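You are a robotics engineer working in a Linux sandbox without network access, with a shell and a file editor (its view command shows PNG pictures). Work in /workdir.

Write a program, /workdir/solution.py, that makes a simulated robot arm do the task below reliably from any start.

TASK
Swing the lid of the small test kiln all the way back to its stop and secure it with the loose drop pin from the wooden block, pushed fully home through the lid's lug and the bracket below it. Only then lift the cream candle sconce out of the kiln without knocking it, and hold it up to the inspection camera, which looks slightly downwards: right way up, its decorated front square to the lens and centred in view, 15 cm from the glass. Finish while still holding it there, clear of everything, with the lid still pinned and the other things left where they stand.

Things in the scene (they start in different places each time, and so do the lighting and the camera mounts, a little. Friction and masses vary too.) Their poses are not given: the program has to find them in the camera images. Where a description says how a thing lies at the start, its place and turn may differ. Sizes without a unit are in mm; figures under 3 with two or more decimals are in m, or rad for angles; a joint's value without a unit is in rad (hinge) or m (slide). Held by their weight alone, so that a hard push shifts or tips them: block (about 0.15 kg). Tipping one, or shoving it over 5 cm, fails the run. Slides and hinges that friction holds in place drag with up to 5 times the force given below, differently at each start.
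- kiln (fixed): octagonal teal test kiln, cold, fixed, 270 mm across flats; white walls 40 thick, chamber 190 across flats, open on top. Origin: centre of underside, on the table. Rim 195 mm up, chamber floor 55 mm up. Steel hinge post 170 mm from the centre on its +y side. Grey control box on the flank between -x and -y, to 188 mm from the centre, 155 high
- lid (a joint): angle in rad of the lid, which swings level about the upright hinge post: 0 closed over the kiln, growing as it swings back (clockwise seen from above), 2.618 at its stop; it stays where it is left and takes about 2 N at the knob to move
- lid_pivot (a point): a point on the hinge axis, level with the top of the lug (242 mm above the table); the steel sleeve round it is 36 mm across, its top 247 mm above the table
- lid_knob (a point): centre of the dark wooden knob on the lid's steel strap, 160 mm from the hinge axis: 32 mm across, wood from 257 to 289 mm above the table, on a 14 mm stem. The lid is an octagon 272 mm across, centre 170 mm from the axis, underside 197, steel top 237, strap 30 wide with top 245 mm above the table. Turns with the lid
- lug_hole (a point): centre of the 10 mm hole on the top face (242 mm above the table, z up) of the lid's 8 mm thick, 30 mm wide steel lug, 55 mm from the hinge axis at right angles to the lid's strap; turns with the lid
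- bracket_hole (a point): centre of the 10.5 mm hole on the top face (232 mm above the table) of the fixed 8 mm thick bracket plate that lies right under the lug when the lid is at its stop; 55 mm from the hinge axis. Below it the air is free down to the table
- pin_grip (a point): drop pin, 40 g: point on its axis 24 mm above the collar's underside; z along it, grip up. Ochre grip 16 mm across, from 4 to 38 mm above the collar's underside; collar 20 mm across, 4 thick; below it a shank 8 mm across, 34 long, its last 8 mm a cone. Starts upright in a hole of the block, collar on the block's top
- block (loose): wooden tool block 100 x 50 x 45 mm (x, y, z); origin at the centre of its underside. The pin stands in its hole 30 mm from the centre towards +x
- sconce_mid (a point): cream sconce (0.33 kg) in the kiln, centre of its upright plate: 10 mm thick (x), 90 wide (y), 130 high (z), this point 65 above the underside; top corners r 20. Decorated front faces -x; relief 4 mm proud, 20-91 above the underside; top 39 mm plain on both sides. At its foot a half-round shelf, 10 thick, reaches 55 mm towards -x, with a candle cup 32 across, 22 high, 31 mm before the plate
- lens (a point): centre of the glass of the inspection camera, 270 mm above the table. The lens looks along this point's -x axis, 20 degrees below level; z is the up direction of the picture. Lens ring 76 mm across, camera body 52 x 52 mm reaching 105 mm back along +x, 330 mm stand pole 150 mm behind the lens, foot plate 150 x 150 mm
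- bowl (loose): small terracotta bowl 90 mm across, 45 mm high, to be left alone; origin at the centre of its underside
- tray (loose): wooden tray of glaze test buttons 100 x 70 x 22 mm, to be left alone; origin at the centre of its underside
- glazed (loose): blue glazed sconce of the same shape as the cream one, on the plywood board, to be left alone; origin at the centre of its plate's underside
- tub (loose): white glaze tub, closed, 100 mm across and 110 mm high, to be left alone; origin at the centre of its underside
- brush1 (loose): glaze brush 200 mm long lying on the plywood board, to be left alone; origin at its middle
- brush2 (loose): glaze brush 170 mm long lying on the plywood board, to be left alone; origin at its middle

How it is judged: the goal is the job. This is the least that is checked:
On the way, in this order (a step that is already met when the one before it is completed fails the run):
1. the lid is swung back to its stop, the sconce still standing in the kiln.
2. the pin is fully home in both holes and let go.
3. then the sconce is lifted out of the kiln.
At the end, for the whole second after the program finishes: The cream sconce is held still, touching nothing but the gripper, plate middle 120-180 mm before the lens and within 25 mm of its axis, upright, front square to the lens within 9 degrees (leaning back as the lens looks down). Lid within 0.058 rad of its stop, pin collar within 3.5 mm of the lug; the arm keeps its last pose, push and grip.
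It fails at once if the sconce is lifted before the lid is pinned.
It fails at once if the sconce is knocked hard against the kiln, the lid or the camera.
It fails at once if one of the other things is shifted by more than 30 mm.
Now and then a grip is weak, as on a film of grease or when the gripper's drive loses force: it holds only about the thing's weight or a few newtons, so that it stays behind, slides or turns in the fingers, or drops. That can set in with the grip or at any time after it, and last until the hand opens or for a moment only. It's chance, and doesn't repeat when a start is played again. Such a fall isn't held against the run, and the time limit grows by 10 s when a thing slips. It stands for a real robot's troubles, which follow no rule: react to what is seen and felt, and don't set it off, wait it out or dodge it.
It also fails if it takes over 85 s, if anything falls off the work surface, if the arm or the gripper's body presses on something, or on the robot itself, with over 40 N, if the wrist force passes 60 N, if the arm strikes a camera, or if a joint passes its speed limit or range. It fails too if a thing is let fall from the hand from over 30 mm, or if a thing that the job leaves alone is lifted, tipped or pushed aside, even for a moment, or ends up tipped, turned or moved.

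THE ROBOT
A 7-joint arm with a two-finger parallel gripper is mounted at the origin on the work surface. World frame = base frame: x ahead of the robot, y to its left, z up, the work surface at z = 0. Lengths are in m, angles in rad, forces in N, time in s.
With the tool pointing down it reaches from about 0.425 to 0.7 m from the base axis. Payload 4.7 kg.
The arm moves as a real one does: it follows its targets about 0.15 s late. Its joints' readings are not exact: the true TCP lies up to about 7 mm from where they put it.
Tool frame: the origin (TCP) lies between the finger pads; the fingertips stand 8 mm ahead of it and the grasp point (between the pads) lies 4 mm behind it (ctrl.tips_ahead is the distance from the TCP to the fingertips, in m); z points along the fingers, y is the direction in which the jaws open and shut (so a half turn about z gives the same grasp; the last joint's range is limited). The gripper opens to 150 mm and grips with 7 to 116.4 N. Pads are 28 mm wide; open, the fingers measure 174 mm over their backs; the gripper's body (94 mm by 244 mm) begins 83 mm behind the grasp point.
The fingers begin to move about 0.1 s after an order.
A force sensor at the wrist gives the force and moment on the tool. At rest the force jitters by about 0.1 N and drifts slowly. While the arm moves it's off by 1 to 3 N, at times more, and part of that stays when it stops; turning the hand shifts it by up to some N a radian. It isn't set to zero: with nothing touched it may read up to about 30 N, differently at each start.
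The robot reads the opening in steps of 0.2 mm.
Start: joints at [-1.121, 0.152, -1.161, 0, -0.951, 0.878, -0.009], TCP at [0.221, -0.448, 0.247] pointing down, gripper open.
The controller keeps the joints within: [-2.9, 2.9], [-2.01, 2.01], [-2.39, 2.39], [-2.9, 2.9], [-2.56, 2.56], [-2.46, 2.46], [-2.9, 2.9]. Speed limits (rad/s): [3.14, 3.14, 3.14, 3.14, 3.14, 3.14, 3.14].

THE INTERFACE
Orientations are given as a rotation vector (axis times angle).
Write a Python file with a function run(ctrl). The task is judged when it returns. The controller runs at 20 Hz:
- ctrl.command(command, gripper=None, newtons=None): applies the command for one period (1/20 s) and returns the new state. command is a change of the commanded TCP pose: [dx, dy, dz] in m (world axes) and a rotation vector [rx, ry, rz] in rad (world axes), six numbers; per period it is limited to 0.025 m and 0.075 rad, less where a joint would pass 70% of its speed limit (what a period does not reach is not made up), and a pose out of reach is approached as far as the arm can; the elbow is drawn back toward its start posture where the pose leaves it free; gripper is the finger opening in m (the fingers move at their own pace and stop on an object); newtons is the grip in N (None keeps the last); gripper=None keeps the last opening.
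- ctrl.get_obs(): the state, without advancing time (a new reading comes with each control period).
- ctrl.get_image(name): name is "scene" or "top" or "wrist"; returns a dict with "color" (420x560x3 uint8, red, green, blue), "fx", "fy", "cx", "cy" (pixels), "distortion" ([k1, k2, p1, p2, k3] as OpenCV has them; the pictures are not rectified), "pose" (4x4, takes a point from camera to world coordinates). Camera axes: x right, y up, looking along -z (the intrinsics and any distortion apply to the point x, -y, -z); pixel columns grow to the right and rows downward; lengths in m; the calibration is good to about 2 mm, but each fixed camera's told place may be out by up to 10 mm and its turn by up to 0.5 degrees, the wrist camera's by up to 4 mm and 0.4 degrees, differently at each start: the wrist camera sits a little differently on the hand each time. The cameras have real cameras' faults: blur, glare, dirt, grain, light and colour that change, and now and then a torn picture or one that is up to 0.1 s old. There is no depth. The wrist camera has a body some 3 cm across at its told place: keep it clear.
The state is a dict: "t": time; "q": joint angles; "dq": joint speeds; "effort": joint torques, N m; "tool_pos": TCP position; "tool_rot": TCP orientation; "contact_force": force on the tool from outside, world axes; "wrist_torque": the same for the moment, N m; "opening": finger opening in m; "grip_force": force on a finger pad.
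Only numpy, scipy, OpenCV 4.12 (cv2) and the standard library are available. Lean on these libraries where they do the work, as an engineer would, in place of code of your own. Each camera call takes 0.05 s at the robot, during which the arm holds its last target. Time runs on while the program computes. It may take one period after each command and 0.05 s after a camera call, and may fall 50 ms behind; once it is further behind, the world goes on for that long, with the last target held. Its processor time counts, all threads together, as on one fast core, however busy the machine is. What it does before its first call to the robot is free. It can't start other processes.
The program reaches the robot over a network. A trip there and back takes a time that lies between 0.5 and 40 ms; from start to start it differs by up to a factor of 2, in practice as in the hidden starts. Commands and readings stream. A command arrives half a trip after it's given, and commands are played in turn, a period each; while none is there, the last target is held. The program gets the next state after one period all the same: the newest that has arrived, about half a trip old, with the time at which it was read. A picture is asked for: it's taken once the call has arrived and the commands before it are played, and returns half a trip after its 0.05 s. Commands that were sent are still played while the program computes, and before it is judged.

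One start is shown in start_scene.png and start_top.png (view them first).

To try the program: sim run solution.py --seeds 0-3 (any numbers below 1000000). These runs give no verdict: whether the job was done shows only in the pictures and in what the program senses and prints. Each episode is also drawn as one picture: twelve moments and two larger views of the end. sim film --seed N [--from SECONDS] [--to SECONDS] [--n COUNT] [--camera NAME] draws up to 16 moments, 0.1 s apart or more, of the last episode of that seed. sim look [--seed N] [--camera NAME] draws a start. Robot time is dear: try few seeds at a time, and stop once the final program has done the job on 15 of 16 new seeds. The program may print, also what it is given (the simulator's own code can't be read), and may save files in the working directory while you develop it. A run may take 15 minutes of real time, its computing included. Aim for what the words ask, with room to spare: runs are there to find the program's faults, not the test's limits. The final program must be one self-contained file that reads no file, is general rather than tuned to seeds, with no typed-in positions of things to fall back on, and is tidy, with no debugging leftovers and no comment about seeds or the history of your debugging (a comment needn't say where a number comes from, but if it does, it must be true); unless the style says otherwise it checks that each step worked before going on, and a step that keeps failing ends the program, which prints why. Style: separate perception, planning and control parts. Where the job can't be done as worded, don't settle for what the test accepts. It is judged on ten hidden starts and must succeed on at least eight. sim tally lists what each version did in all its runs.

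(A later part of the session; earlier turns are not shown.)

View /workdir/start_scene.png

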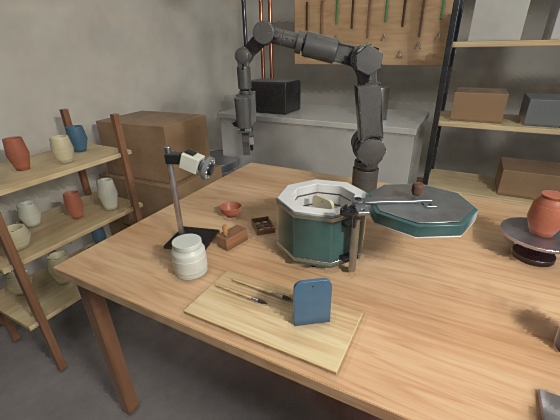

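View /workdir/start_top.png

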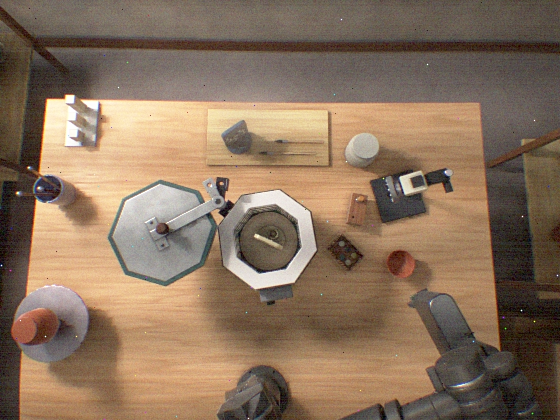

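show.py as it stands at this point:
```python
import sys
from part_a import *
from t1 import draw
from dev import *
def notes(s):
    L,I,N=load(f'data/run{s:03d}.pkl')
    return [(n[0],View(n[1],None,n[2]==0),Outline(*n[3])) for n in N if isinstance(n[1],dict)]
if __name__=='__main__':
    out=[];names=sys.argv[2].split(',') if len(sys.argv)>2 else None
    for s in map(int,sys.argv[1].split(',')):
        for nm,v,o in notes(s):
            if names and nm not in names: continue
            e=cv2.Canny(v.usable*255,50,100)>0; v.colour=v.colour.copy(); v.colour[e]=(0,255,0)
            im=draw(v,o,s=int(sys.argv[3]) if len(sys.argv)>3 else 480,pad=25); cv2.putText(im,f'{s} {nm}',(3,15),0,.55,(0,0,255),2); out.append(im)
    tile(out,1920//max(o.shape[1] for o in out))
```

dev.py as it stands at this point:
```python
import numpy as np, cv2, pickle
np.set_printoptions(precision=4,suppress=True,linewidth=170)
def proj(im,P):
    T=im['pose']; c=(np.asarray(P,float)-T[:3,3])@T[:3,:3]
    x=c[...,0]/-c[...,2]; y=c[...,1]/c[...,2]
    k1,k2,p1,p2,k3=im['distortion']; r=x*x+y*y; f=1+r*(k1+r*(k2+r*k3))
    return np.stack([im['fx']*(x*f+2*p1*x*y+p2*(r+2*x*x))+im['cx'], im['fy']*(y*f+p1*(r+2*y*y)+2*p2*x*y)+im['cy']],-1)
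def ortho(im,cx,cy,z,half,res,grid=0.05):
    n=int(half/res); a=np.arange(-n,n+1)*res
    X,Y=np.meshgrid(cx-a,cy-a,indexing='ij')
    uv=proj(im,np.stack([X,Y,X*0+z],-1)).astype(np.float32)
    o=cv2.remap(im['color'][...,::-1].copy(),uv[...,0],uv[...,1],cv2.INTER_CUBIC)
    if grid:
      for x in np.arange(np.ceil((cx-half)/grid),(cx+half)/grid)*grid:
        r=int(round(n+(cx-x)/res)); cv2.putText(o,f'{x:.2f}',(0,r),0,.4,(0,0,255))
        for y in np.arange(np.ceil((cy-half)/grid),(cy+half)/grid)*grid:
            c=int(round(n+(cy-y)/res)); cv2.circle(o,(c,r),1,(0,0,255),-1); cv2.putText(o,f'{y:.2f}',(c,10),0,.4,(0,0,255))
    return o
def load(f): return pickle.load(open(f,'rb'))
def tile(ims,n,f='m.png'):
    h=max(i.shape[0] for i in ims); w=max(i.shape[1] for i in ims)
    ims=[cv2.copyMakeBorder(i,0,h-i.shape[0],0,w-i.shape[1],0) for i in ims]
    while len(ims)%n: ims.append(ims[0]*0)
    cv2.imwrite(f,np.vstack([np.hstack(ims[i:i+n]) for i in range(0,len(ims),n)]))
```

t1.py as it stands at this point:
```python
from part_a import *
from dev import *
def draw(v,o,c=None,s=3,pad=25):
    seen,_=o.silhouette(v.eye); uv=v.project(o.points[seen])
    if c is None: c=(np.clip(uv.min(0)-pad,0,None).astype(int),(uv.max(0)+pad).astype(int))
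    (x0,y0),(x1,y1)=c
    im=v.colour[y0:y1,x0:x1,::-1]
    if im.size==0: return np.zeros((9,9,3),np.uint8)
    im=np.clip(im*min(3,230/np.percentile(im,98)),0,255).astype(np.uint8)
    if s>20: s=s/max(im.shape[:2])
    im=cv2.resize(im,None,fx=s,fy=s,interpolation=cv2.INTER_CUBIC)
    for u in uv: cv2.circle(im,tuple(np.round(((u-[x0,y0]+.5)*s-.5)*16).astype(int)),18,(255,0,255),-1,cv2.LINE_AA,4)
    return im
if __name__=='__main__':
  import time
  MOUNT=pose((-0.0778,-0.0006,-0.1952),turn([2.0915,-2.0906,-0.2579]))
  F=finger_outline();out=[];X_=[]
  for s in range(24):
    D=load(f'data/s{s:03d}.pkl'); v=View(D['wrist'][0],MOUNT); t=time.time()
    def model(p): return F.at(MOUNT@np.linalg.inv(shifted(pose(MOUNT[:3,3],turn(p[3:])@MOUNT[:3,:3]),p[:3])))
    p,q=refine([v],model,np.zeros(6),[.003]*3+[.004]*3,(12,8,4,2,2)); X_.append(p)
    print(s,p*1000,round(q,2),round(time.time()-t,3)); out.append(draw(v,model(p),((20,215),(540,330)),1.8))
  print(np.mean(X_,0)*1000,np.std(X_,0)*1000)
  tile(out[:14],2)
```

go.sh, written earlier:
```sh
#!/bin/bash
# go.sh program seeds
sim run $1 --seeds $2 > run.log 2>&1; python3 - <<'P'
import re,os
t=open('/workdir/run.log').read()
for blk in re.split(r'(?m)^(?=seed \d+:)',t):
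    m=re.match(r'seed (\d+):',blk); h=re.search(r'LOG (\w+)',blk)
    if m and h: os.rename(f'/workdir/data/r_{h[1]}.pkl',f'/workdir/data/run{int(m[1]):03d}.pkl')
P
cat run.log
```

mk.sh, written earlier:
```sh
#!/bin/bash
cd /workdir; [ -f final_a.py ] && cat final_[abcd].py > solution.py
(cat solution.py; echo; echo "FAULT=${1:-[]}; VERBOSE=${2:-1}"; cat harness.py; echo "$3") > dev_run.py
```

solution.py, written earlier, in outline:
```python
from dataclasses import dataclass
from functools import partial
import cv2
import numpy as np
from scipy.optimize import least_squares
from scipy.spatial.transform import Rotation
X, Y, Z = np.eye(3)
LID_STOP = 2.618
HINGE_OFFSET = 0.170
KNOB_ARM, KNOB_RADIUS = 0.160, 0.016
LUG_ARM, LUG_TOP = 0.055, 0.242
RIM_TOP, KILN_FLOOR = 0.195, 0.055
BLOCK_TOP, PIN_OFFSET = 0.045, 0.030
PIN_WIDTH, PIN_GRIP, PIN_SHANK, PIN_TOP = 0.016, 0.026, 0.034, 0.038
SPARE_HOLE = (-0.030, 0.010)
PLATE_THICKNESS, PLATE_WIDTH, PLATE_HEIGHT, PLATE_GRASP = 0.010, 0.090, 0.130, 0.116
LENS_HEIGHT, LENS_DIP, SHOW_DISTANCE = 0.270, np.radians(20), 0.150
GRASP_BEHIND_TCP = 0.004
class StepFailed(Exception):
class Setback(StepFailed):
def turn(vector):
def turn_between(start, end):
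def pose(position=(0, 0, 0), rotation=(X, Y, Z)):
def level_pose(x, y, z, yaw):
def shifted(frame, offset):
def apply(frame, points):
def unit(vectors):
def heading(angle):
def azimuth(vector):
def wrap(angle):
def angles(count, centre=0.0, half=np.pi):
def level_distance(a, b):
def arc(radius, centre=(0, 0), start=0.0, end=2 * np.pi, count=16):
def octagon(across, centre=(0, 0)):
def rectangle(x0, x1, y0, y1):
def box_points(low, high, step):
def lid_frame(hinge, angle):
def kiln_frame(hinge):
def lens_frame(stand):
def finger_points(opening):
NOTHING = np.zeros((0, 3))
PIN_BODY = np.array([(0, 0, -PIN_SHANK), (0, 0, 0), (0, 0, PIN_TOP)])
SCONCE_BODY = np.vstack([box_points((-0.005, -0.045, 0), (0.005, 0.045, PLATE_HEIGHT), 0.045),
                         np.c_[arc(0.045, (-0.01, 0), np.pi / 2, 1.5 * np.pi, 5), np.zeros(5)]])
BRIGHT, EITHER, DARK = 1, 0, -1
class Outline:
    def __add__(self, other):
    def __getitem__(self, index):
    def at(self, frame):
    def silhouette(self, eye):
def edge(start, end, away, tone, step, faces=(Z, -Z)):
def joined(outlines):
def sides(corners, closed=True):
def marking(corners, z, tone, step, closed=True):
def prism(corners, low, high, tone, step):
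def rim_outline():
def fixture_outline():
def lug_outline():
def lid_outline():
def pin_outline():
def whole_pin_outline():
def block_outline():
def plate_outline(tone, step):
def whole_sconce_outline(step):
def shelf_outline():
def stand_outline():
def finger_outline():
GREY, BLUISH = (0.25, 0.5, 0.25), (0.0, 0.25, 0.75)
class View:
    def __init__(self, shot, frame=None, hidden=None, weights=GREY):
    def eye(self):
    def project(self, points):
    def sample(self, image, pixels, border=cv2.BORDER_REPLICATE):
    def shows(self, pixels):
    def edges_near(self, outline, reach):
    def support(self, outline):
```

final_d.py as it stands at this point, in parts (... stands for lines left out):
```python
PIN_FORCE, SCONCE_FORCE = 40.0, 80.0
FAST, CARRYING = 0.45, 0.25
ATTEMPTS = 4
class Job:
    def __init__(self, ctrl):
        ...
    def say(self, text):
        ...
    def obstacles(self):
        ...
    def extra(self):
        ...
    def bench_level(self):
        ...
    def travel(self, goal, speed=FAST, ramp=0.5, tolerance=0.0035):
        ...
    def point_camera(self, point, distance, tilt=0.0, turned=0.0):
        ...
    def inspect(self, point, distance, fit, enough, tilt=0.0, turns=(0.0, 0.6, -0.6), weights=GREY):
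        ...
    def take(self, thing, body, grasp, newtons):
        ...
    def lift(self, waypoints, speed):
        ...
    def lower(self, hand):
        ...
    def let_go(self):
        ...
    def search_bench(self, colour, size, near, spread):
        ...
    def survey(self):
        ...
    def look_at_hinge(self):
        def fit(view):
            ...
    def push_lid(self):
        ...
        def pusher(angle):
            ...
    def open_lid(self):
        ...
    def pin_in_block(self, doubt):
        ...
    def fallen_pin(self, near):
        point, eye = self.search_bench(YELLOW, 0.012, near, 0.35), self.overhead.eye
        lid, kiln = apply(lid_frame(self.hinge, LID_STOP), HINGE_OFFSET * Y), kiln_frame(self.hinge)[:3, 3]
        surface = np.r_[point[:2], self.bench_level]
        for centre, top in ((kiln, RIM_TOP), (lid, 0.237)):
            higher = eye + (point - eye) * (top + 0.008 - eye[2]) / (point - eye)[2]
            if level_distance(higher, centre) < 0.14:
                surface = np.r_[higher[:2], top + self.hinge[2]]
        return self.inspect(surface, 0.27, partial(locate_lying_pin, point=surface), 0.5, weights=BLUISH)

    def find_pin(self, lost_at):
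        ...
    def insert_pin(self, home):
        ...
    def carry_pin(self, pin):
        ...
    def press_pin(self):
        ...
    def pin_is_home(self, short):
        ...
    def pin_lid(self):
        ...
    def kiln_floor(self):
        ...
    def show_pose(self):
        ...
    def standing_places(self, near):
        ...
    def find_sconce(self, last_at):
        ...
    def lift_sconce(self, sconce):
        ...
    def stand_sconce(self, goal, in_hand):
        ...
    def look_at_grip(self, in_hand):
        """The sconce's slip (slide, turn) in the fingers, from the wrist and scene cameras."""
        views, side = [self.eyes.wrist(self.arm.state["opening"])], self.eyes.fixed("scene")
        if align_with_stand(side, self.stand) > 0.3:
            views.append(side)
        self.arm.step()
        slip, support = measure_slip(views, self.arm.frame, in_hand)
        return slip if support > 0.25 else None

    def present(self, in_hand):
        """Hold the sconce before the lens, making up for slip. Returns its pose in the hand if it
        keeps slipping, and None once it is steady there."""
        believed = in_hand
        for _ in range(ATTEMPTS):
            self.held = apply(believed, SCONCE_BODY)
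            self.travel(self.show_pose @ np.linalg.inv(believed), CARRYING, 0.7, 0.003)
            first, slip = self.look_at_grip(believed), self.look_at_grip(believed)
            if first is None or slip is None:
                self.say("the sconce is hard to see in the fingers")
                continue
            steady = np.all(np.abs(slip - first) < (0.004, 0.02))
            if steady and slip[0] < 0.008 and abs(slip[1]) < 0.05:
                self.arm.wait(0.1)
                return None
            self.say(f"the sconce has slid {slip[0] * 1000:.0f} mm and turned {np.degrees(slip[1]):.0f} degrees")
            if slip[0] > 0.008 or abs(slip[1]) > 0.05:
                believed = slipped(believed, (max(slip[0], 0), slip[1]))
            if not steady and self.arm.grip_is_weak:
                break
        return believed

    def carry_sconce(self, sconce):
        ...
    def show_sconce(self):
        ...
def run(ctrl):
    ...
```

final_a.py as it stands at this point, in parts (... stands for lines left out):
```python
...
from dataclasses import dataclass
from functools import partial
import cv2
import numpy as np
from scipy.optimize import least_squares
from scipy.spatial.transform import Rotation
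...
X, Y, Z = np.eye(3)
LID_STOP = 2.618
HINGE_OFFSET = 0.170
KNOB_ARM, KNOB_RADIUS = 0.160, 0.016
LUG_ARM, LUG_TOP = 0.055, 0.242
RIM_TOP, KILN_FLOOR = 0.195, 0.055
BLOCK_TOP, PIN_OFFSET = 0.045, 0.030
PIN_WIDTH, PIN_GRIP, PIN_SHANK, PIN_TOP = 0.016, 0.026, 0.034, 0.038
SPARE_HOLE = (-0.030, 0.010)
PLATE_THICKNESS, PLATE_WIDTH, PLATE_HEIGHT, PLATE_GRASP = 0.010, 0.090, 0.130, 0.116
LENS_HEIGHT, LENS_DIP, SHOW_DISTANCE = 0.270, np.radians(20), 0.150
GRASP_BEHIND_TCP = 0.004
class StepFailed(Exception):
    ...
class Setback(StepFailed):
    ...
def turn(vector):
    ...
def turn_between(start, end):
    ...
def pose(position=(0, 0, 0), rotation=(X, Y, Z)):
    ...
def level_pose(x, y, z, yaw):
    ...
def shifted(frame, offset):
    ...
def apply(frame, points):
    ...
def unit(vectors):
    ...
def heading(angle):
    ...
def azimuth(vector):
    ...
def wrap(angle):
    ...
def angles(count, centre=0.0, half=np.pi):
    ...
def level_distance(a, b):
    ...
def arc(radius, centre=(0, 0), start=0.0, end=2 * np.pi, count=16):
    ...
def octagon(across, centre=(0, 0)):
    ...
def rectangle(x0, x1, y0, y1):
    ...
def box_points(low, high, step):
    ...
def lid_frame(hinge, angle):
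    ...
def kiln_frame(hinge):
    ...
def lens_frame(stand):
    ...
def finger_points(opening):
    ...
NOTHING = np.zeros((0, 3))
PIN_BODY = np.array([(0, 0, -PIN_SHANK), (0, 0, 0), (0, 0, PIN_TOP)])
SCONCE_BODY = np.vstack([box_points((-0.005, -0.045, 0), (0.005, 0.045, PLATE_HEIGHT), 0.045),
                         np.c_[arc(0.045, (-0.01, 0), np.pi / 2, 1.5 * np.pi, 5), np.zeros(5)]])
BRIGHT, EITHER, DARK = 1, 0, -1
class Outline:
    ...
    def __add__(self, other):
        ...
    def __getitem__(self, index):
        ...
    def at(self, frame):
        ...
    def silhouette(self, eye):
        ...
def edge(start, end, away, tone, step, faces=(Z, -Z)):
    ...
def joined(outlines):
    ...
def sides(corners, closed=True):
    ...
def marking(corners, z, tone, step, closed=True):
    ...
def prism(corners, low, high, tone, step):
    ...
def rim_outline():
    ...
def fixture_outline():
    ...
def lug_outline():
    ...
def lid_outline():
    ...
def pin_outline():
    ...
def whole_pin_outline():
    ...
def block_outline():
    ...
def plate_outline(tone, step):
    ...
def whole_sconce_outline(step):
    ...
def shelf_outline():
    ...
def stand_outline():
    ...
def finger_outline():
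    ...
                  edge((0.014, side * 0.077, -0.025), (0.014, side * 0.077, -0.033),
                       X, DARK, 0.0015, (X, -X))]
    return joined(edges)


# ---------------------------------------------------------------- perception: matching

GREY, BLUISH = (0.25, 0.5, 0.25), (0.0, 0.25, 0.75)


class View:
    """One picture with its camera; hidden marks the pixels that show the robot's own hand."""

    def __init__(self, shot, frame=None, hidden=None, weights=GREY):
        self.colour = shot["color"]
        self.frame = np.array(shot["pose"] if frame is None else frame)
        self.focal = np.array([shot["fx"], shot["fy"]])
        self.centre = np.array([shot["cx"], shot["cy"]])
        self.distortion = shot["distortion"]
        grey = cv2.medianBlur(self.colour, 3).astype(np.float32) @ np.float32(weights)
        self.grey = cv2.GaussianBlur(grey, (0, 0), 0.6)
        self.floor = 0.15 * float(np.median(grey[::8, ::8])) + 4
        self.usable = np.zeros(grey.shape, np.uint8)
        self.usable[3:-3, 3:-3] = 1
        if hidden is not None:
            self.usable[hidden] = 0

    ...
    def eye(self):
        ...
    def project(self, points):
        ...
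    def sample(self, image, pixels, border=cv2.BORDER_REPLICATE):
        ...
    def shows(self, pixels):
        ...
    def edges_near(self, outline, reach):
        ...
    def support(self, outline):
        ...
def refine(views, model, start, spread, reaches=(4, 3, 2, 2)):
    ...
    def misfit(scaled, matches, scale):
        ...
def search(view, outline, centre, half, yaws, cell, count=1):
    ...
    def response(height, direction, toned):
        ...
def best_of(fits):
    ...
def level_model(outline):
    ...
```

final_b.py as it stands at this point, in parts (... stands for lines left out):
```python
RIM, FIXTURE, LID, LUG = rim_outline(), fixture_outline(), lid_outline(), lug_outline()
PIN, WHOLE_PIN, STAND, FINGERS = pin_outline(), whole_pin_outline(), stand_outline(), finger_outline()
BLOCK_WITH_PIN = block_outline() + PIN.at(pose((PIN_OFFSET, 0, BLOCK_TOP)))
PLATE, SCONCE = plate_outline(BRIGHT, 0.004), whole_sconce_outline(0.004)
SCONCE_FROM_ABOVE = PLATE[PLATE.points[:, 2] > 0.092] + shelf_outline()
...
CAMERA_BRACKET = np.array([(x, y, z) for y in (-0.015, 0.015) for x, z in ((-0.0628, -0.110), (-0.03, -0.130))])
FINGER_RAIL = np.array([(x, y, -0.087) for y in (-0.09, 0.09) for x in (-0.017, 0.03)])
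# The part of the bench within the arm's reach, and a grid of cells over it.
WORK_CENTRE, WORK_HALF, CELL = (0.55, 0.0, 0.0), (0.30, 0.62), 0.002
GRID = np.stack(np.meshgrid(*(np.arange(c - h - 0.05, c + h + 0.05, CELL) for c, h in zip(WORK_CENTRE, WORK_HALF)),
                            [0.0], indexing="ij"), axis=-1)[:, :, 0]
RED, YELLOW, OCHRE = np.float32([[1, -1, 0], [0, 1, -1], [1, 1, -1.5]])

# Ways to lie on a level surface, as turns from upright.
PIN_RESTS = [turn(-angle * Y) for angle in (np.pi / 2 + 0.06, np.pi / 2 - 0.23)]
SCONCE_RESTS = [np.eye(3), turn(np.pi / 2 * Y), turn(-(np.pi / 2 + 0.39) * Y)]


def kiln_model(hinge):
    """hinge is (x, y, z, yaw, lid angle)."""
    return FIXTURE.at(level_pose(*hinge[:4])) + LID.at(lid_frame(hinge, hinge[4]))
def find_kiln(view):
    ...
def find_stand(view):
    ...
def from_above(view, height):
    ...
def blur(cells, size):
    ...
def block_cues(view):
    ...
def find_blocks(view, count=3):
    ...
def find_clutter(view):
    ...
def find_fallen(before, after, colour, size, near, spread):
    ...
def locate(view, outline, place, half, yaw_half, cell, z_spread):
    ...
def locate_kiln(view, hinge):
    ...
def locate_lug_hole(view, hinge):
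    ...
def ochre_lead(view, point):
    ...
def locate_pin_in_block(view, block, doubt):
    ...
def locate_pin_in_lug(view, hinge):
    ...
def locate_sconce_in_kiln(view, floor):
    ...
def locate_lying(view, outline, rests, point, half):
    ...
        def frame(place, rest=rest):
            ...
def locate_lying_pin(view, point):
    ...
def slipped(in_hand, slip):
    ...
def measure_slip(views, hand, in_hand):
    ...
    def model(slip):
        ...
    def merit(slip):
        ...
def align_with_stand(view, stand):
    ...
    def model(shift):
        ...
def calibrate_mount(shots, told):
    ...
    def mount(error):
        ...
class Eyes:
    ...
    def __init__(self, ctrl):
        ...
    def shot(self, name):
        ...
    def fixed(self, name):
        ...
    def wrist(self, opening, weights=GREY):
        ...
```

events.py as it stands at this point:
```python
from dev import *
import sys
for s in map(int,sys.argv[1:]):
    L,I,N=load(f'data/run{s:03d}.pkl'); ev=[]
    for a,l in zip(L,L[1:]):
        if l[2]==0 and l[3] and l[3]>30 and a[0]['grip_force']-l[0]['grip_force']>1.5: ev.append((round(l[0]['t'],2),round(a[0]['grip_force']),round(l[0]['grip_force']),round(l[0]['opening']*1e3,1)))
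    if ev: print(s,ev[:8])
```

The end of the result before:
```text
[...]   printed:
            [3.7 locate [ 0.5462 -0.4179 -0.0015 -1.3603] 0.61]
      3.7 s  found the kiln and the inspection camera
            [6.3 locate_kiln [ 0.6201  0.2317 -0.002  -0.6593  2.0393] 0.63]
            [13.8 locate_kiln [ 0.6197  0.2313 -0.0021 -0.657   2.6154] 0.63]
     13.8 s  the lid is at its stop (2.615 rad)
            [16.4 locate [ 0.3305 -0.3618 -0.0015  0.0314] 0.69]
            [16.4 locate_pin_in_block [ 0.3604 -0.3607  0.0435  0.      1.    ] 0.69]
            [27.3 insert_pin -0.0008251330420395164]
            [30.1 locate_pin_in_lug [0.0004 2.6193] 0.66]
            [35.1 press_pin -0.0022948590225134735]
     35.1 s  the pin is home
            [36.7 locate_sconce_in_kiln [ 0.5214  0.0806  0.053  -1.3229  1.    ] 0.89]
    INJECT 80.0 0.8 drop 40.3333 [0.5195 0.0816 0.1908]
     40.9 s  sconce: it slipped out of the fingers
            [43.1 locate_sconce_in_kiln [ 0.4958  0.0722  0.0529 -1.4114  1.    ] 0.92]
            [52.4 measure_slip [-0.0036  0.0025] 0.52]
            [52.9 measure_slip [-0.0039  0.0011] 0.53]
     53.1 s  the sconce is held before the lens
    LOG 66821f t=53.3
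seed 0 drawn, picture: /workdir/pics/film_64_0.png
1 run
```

```bash
cd /workdir && python3 - <<'E'
d=open('final_d.py').read()
def rep(s,a,c):
    assert s.count(a)==1,a
    return s.replace(a,c)
d=rep(d,"return slip if support > 0.25 else None","return np.array([max(slip[0], 0), slip[1]]) if support > 0.25 else None")
d=rep(d,'''"""The sconce's slip (slide, turn) in the fingers, from the wrist and scene cameras."""''','''"""The sconce's slip (slide downwards, turn) in the fingers, from the wrist and scene cameras."""''')
d=rep(d,"slipped(believed, (max(slip[0], 0), slip[1]))","slipped(believed, slip)")
open('final_d.py','w').write(d)
E
./mk.sh "[(40.0,2.1,'drop')]" 1; ./go.sh dev_run.py 21; ./mk.sh "[(80.0,3.8,'drop')]" 1; ./go.sh dev_run.py 0
```

```text
seed 21: ran (81.62 s, 1.63 s of it while the program computed)
  peaks (forces smoothed over 0.04 s; joint_speed as a share of its limit): {'wrist_N': 22.4, 'joint_speed': 0.62}
  printed:
            [3.8 locate [ 0.5102 -0.4395 -0.0027 -1.2793] 0.53]
      3.8 s  found the kiln and the inspection camera
            [6.4 locate_kiln [ 0.6244  0.2178 -0.0024 -0.6278  2.2861] 0.67]
            [13.7 locate_kiln [ 0.6249  0.2177 -0.0017 -0.6328  2.6206] 0.66]
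     13.7 s  the lid is at its stop (2.621 rad)
            [16.4 locate [ 0.2812 -0.3473 -0.0021 -0.7237] 0.57]
            [16.4 locate_pin_in_block [ 0.3038 -0.3669  0.0429  0.      1.    ] 0.64]
    INJECT 40.0 2.1 drop 21.175 [ 0.3019 -0.3637  0.1479]
     21.9 s  pin: it slipped out of the fingers
            [24.8 search_bench [ 0.342 -0.234  0.01 ]]
            [26.7 locate_lying [ 0.3324 -0.2107  0.0069  1.5637  0.2243] 0.63]
     39.7 s  the pin missed the hole
     41.3 s  the pin missed the hole
     43.2 s  the pin missed the hole
     45.0 s  the pin missed the hole
     46.4 s  the pin missed the hole
     48.6 s  the pin missed the hole
     50.2 s  the pin missed the hole
     55.6 s  the pin missed the hole
            [60.0 insert_pin 0.012142561878139335]
            [63.5 locate_pin_in_lug [0.0006 2.6259] 0.61]
            [68.3 press_pin -0.0026894978860789176]
     68.3 s  the pin is home
            [69.9 locate_sconce_in_kiln [0.5291 0.0954 0.0538 0.0179 1.    ] 0.83]
            [79.4 measure_slip [-0.0087  0.0158] 0.57]
            [79.9 measure_slip [-0.      0.0272] 0.60]
     80.0 s  the sconce is held before the lens
    LOG 16cd44 t=80.2
seed 21 drawn, picture: /workdir/pics/film_65_21.png
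1 run
seed 0: ran (45.98 s, 1.59 s of it while the program computed)
  peaks (forces smoothed over 0.04 s; joint_speed as a share of its limit): {'wrist_N': 23.74, 'joint_speed': 0.71}
  printed:
            [3.6 locate [ 0.5462 -0.4179 -0.0014 -1.3605] 0.61]
      3.6 s  found the kiln and the inspection camera
            [6.3 locate_kiln [ 0.6201  0.2317 -0.002  -0.6595  2.039 ] 0.63]
            [13.8 locate_kiln [ 0.6197  0.2313 -0.0021 -0.6571  2.6154] 0.63]
     13.8 s  the lid is at its stop (2.615 rad)
            [16.4 locate [ 0.3304 -0.3618 -0.0015  0.031 ] 0.69]
            [16.4 locate_pin_in_block [ 0.3603 -0.3607  0.0435  0.      1.    ] 0.69]
            [27.3 insert_pin -0.0008544821354040111]
            [30.0 locate_pin_in_lug [0.0006 2.6199] 0.68]
     30.0 s  the pin is home
            [31.6 locate_sconce_in_kiln [ 0.5213  0.0806  0.053  -1.3216  1.    ] 0.89]
    INJECT 80.0 3.8 drop 38.4667 [ 0.5173 -0.0541  0.3545]
     39.1 s  sconce: it slipped out of the fingers
            [41.9 search_bench [ 0.474 -0.21   0.01 ]]
            [44.0 locate_lying [ 0.4477 -0.2153  0.0548 -0.9074 -0.3831] 0.56]
     44.0 s  stopped: there is no reachable and clear grasp
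    LOG 66821f t=44.7
seed 0 drawn, picture: /workdir/pics/film_66_0.png
1 run
```

```bash
cd /workdir && python3 show.py 21,0 lying 600; python3 - <<'E'
from solution import *
from dev import *
L,I,N=load('data/run021.pkl')
for o,d,g,n in L[::8]:
    if 26<o['t']<61: print('%.1f'%o['t'],o['tool_pos']*1e3,turn(o['tool_rot'])[:,2].round(2),o['contact_force'].round(1),round(o['opening']*1e3,1))
E
```

View /workdir/m.png

View /workdir/pics/film_66_0.png

```text
26.3 [ 279.3557 -192.663    76.7873] [-0.01  0.   -1.  ] [-6.4  8.3  1.3] 44.0
27.1 [ 280.2307 -190.6705   72.0396] [-0. -0. -1.] [-6.8  6.4  1.8] 44.0
27.5 [ 279.5394 -190.8111   68.5044] [-0.    0.02 -1.  ] [-8.   7.7  0.8] 44.0
27.9 [ 293.3322 -202.8578   65.2829] [ 0.01  0.13 -0.99] [-8.   7.8  2.2] 44.0
28.3 [ 301.9343 -215.9309   60.9643] [ 0.    0.24 -0.97] [-8.9  6.3  1.8] 44.0
28.7 [ 313.5426 -226.2504   57.004 ] [ 0.    0.36 -0.93] [-8.5  6.7  1.1] 44.0
29.1 [ 327.1438 -239.3157   52.1918] [ 0.01  0.46 -0.89] [-7.9  6.1  2.7] 44.0
29.5 [ 330.5762 -243.6675   52.7281] [ 0.01  0.51 -0.86] [-7.1  6.4  2.1] 44.0
29.9 [ 332.4475 -237.2924   56.0674] [ 0.01  0.52 -0.85] [-8.8  6.5  2. ] 44.0
30.3 [ 332.3441 -235.7767   54.8476] [ 0.    0.52 -0.85] [-8.5  6.2  3. ] 44.0
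30.7 [ 333.6504 -235.6588   23.42  ] [ 0.01  0.52 -0.85] [-8.9  5.7  1.3] 44.0
31.1 [ 332.9555 -236.1397   19.8535] [ 0.01  0.52 -0.85] [-8.1  5.8  2. ] 44.0
31.5 [ 332.6    -236.1913   15.158 ] [ 0.01  0.52 -0.85] [-9.1  6.9  1.6] 44.0
31.9 [ 332.6077 -236.4001   11.0835] [ 0.01  0.52 -0.85] [-7.7  5.1 13.1] 44.0
32.3 [ 331.8425 -236.1685   11.1169] [ 0.01  0.52 -0.85] [-8.6  5.6 11.4] 33.7
32.7 [ 331.7014 -236.2868   11.1478] [ 0.01  0.52 -0.85] [-8.5  5.9 10.6] 15.5
33.1 [ 330.2249 -234.3872   17.739 ] [ 0.    0.53 -0.85] [-8.8  7.   1.3] 15.5
33.5 [ 332.2927 -236.8485   33.2442] [ 0.    0.52 -0.85] [-8.9  6.5  1.6] 15.5
33.9 [ 333.0324 -236.5455   57.9311] [ 0.    0.52 -0.85] [-8.8  6.1  1.9] 15.5
34.3 [ 333.6661 -236.3912  100.4068] [ 0.01  0.52 -0.85] [-8.8  5.5  1.7] 15.5
34.7 [ 332.6258 -236.1533  106.3488] [ 0.    0.52 -0.85] [-7.7  6.3 -0.1] 15.5
35.1 [ 335.8821 -235.1751  210.3731] [ 0.01  0.51 -0.86] [-10.1   2.8   2.7] 15.5
35.5 [ 406.3412 -137.4188  286.2652] [ 0.08  0.28 -0.96] [-9.4  6.1  1.9] 15.5
35.9 [505.9473   3.7864 298.238 ] [ 0.18 -0.1  -0.98] [-8.8  2.8  0.3] 15.5
36.3 [614.6911 141.2009 315.2247] [ 0.29 -0.45 -0.84] [-7.7  4.3  3.6] 15.5
36.7 [669.7373 212.669  320.6419] [ 0.34 -0.6  -0.72] [-8.1  4.9  1.6] 15.5
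37.1 [678.2569 210.9585 325.7074] [ 0.35 -0.62 -0.7 ] [-7.5  3.4  2. ] 15.5
37.5 [681.2832 210.184  325.8301] [ 0.36 -0.62 -0.7 ] [-7.7  3.4  1.7] 15.5
37.9 [681.1419 209.8106 323.0921] [ 0.35 -0.62 -0.7 ] [-7.8  3.2  2.3] 15.5
38.3 [681.7128 208.7366 317.8872] [ 0.36 -0.62 -0.7 ] [-7.5  3.   2.2] 15.5
38.7 [681.1599 209.4004 305.3746] [ 0.36 -0.62 -0.7 ] [-7.4  3.2  2.1] 15.5
39.1 [681.0894 209.522  303.7355] [ 0.36 -0.62 -0.7 ] [-7.5  3.7  2.4] 15.5
39.5 [681.6041 208.4179 296.4381] [ 0.36 -0.62 -0.7 ] [-8.2  2.6  9.1] 15.5
39.9 [682.298  207.4334 295.9385] [ 0.36 -0.62 -0.7 ] [-8.3  3.5  9.5] 15.5
40.3 [679.3182 208.474  302.9384] [ 0.35 -0.62 -0.7 ] [-7.7  3.   2.4] 15.5
40.7 [678.5871 213.2954 302.436 ] [ 0.36 -0.62 -0.7 ] [-7.8  3.2  2.1] 15.5
41.1 [680.0938 214.3118 298.6011] [ 0.36 -0.62 -0.7 ] [-7.2  4.4  1.9] 15.5
41.5 [684.9582 212.5818 295.7581] [ 0.37 -0.62 -0.7 ] [-8.   3.6 11. ] 15.1
41.9 [680.7981 211.7691 301.4903] [ 0.36 -0.62 -0.7 ] [-6.8  2.9  1.6] 15.1
42.3 [676.626  209.03   303.8568] [ 0.36 -0.62 -0.7 ] [-7.7  3.6  2.6] 15.1
42.7 [676.4483 209.619  302.0253] [ 0.36 -0.62 -0.7 ] [-7.4  3.3  2.2] 15.1
43.1 [677.3013 208.9038 296.0347] [ 0.36 -0.62 -0.7 ] [-8.1  2.5 11.6] 15.1
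43.5 [676.7147 209.1359 297.1468] [ 0.36 -0.62 -0.7 ] [-7.   3.8  2.2] 15.1
43.9 [677.1593 208.1294 303.4985] [ 0.36 -0.61 -0.7 ] [-7.7  3.2  2.2] 15.1
44.3 [678.4795 205.9677 302.5814] [ 0.36 -0.62 -0.7 ] [-7.7  3.2  2. ] 15.1
44.7 [680.2413 206.4226 298.9964] [ 0.36 -0.62 -0.7 ] [-7.2  3.7  1.5] 15.1
45.1 [681.8873 205.0488 295.5705] [ 0.36 -0.62 -0.7 ] [-8.9  3.4 14. ] 15.1
45.5 [681.6797 207.0277 301.7135] [ 0.36 -0.62 -0.7 ] [-7.1  3.9  2. ] 15.1
45.9 [683.342  205.2414 302.8876] [ 0.36 -0.62 -0.7 ] [-7.2  3.4  1.7] 15.1
46.3 [685.0122 206.1136 296.222 ] [ 0.36 -0.62 -0.7 ] [-9.   3.   9.9] 15.1
46.7 [685.1933 205.9996 296.3405] [ 0.36 -0.62 -0.7 ] [-8.   4.2  4.3] 15.1
47.1 [685.0441 209.4862 300.9563] [ 0.35 -0.62 -0.7 ] [-7.4  3.1  2. ] 15.1
47.5 [685.5449 209.1471 302.517 ] [ 0.36 -0.62 -0.7 ] [-7.8  3.7  2.1] 15.1
47.9 [685.5075 209.2091 302.7456] [ 0.36 -0.62 -0.7 ] [-7.4  2.8  2.1] 15.1
48.3 [685.8478 210.7984 299.7624] [ 0.36 -0.62 -0.7 ] [-7.6  3.6  2.1] 15.1
48.7 [686.7647 209.7964 295.9697] [ 0.36 -0.62 -0.7 ] [-8.5  3.1 10.5] 15.1
49.1 [685.1168 210.4831 303.5129] [ 0.36 -0.62 -0.7 ] [-7.7  3.7  2.8] 15.1
49.5 [682.7432 213.8731 303.7657] [ 0.36 -0.62 -0.7 ] [-7.1  3.1  2.2] 15.1
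49.9 [683.8586 215.2347 298.7133] [ 0.36 -0.62 -0.7 ] [-7.5  3.1  1.5] 15.1
50.3 [685.0305 213.7676 295.1079] [ 0.36 -0.62 -0.7 ] [-8.7  3.7 15.4] 15.1
50.7 [682.1501 215.8302 299.2788] [ 0.36 -0.62 -0.7 ] [-8.   3.3  2.2] 15.1
51.1 [676.3893 219.9455 302.3023] [ 0.36 -0.62 -0.7 ] [-7.1  3.8  1.9] 15.1
51.5 [675.3371 219.6556 302.781 ] [ 0.36 -0.62 -0.7 ] [-7.5  3.2  1.9] 15.1
51.9 [675.3188 219.5053 302.7211] [ 0.36 -0.62 -0.7 ] [-7.6  3.4  2.1] 15.1
52.3 [676.2822 216.5048 302.724 ] [ 0.36 -0.62 -0.7 ] [-7.4  3.4  2. ] 15.1
52.7 [676.0834 216.0899 302.7209] [ 0.35 -0.62 -0.7 ] [-7.5  3.3  2.4] 15.1
53.1 [676.0867 216.0898 302.7211] [ 0.35 -0.62 -0.7 ] [-7.5  3.6  2.3] 15.1
53.5 [676.0284 216.2568 302.7219] [ 0.35 -0.62 -0.7 ] [-7.3  3.4  2. ] 15.1
53.9 [675.754  219.1866 302.8501] [ 0.36 -0.62 -0.7 ] [-7.7  3.8  1.8] 15.1
54.3 [676.12   219.6531 302.8792] [ 0.36 -0.62 -0.7 ] [-7.5  3.6  1.6] 15.1
54.7 [676.1437 219.6687 302.8768] [ 0.36 -0.62 -0.7 ] [-7.8  3.6  1.9] 15.1
55.1 [676.3172 219.143  302.8707] [ 0.36 -0.62 -0.7 ] [-8.   3.4  2. ] 15.1
55.5 [677.0358 215.4271 295.9097] [ 0.36 -0.62 -0.7 ] [-8.3  2.9 11.4] 15.1
55.9 [676.2975 215.6894 297.1627] [ 0.35 -0.62 -0.7 ] [-7.6  3.8  1.9] 15.1
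56.3 [682.6269 203.5328 300.9217] [ 0.35 -0.62 -0.7 ] [-7.3  4.1  1. ] 15.1
56.7 [685.2782 199.5971 302.9608] [ 0.35 -0.62 -0.7 ] [-7.2  2.5  1.7] 15.1
57.1 [684.8259 200.9885 302.9461] [ 0.35 -0.62 -0.7 ] [-7.2  3.4  2.1] 15.1
57.5 [685.2987 200.6084 302.9494] [ 0.35 -0.62 -0.7 ] [-7.2  3.6  2.1] 15.1
57.9 [685.3012 200.5761 302.9559] [ 0.35 -0.62 -0.7 ] [-7.4  3.7  2.2] 15.1
58.3 [684.9777 200.6037 302.534 ] [ 0.35 -0.62 -0.7 ] [-7.6  3.3  2.3] 15.1
58.7 [684.4259 201.8948 302.4628] [ 0.35 -0.62 -0.7 ] [-7.7  3.2  2.2] 15.1
59.1 [684.6365 202.0892 294.7997] [ 0.36 -0.62 -0.7 ] [-6.8  3.1  2.7] 15.1
59.5 [685.2838 202.2728 284.958 ] [ 0.36 -0.62 -0.7 ] [-7.2  3.5  2.5] 15.1
59.9 [685.4646 203.6246 278.5543] [ 0.36 -0.62 -0.7 ] [-7.8  3.6 11. ] 15.1
60.3 [684.7252 203.8198 278.1792] [ 0.36 -0.62 -0.7 ] [-7.1  2.9  4.2] 40.4
60.7 [684.8374 204.0334 279.3603] [ 0.36 -0.62 -0.7 ] [-7.1  3.2  1.5] 43.1
```

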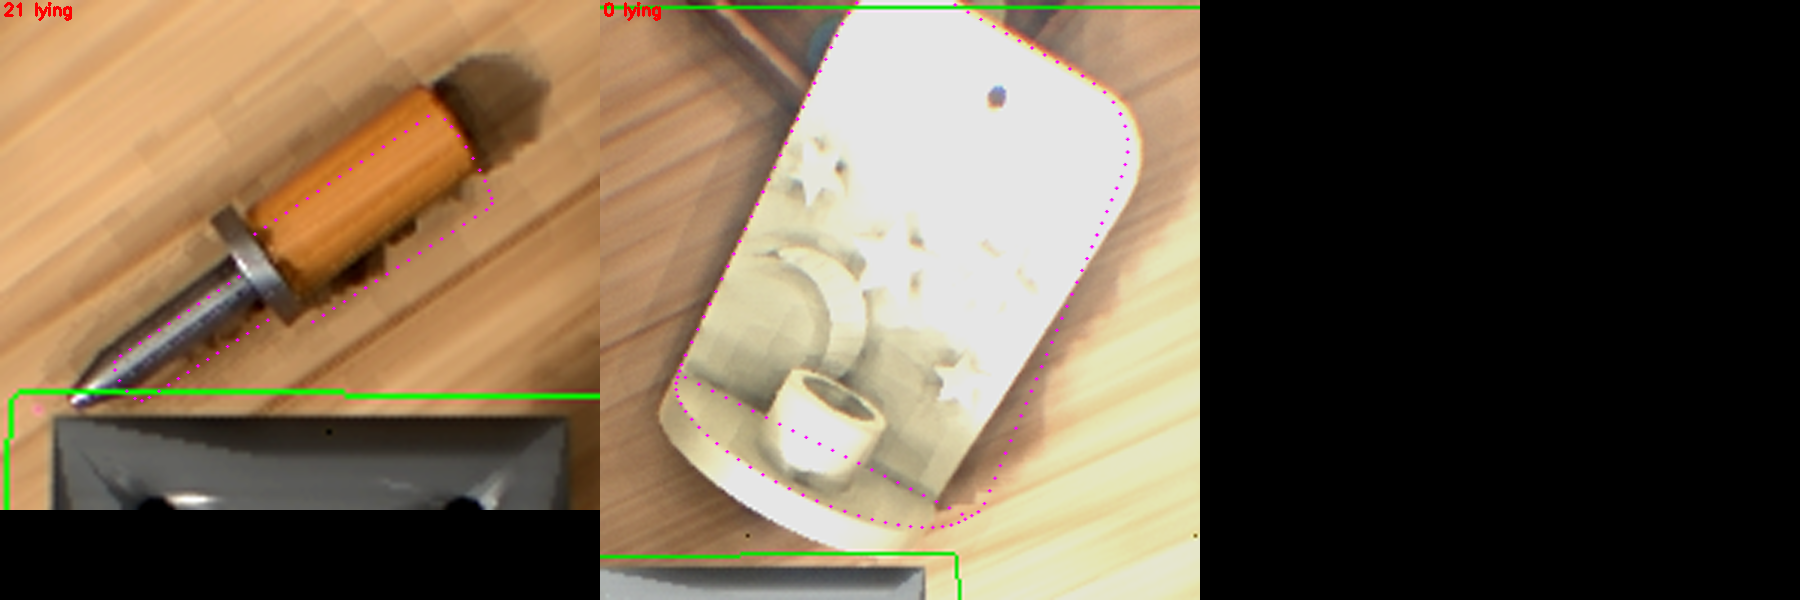

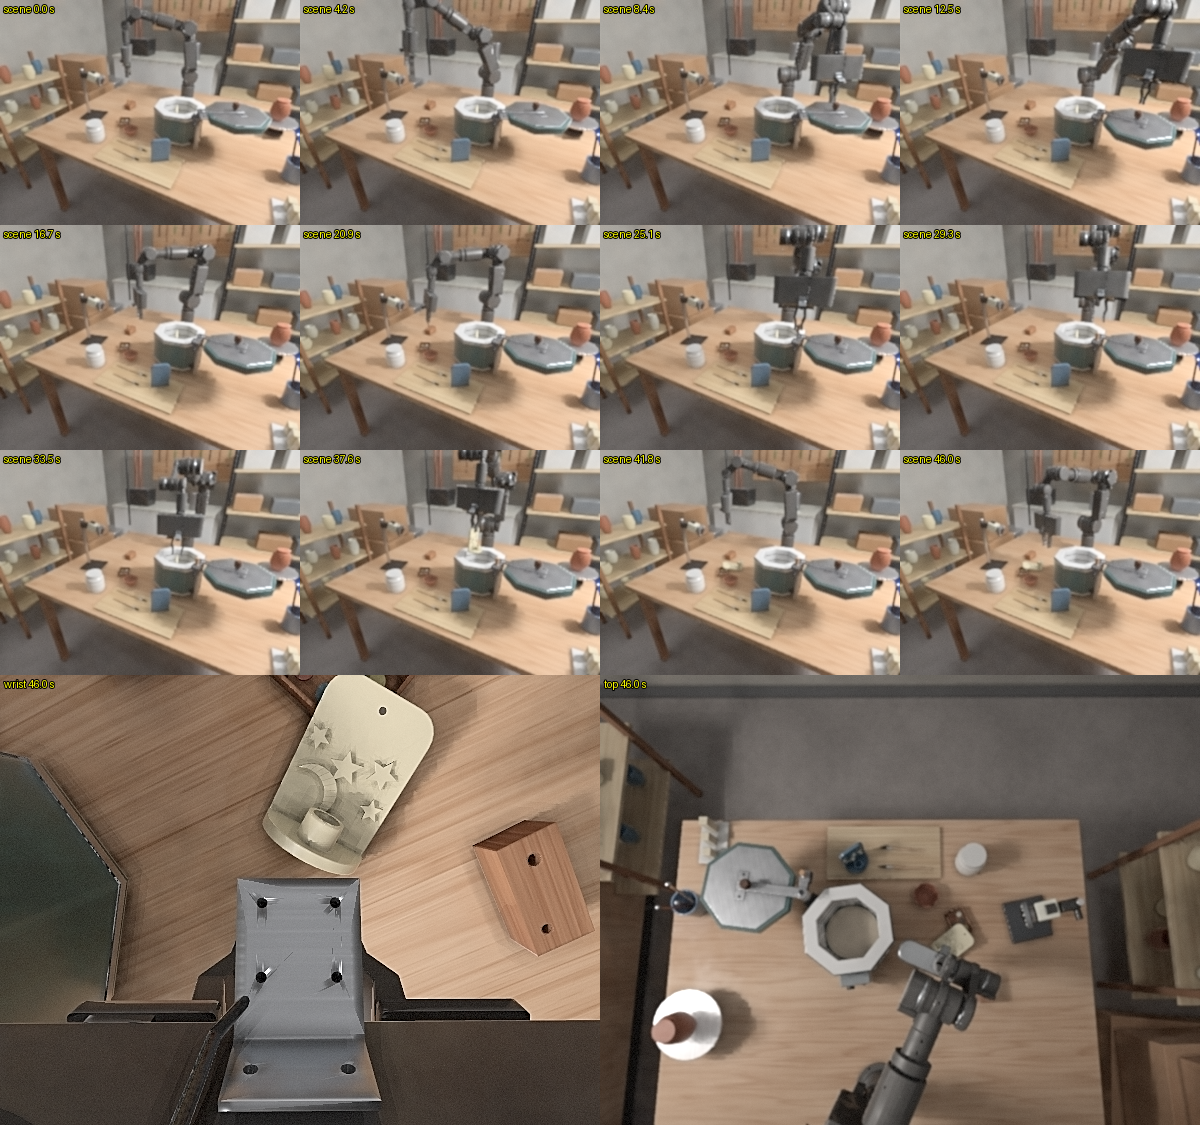

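```bash
cd /workdir && python3 - <<'E'
a=open('final_a.py').read();b=open('final_b.py').read(); d=open('final_d.py').read()
def rep(s,a,c):
    assert s.count(a)==1,a
    return s.replace(a,c)
a=rep(a,"GREY, BLUISH = (0.25, 0.5, 0.25), (0.0, 0.25, 0.75)","# Colour weights: for most things, for the cream sconce on the bench and for the ochre pin on it.\nGREY, BLUISH, WARM = (0.25, 0.5, 0.25), (0.0, 0.25, 0.75), (1.0, -0.2, -0.7)")
a=rep(a,"grey = cv2.medianBlur(self.colour, 3).astype(np.float32) @ np.float32(weights)","grey = np.maximum(cv2.medianBlur(self.colour, 3).astype(np.float32) @ np.float32(weights), 0)")
b=rep(b,"PIN_RESTS = [turn(-angle * Y) for angle in (np.pi / 2 + 0.06, np.pi / 2 - 0.23)]","PIN_RESTS = [turn(-(np.pi / 2 + 0.06) * Y)]")
d=rep(d,"point=surface), 0.5, weights=BLUISH)","point=surface), 0.5, weights=WARM)")
open('final_a.py','w').write(a);open('final_b.py','w').write(b); open('final_d.py','w').write(d)
E
./mk.sh; python3 - <<'E'
from solution import *
from dev import *
from t1 import draw
out=[]
for s,p in ((21,(.342,-.234,-.002)),(10,(.524,.282,-.002))):
  L,I,N=load(f'data/run{s:03d}.pkl')
  for n in N:
    if n[0]=='lying':
      for w in (WARM,(1,0,-1),(1,0,-.6)):
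        v=View(n[1],None,n[2]==0,w); P,q=locate_lying(v,WHOLE_PIN,PIN_RESTS,np.array(p),.045); print(s,w,P[:3,3],P[:3,2],q,ochre_lead(v,apply(P,.021*Z)))
        out.append(draw(v,WHOLE_PIN.at(P),s=500,pad=25))
tile(out[:3],3)
E
```

View /workdir/m.png

```text
21 (1.0, -0.2, -0.7) [ 0.3361 -0.2113  0.0073] [ 0.002  -0.9981 -0.0623] 0.6553539569283393 0.38813043
21 (1, 0, -1) [ 0.3361 -0.2113  0.0074] [ 0.0018 -0.998  -0.0626] 0.6737627705251226 0.3859024
21 (1, 0, -0.6) [ 0.3364 -0.2111  0.008 ] [ 0.0381 -0.9973 -0.0623] 0.5936287415602578 0.38448918
10 (1.0, -0.2, -0.7) [0.5332 0.3114 0.008 ] [-0.7019  0.7098 -0.0588] 0.4182475260817663 -0.02184081
10 (1, 0, -1) [0.535  0.3094 0.008 ] [-0.7029  0.7088 -0.0588] 0.4275831715181603 -0.044054627
10 (1, 0, -0.6) [0.5562 0.2816 0.008 ] [-0.6855  0.7257 -0.0581] 0.38145388243244444 0.01509881
10 (1.0, -0.2, -0.7) [0.5228 0.3216 0.0082] [ 0.5649 -0.8229 -0.0603] 0.5184220047331012 0.08273971
10 (1, 0, -1) [0.5224 0.3218 0.0086] [ 0.5678 -0.821  -0.0593] 0.5295367221107232 0.08129847
10 (1, 0, -0.6) [0.5229 0.3218 0.0084] [ 0.5515 -0.832  -0.0604] 0.463982664869064 0.069738984
```

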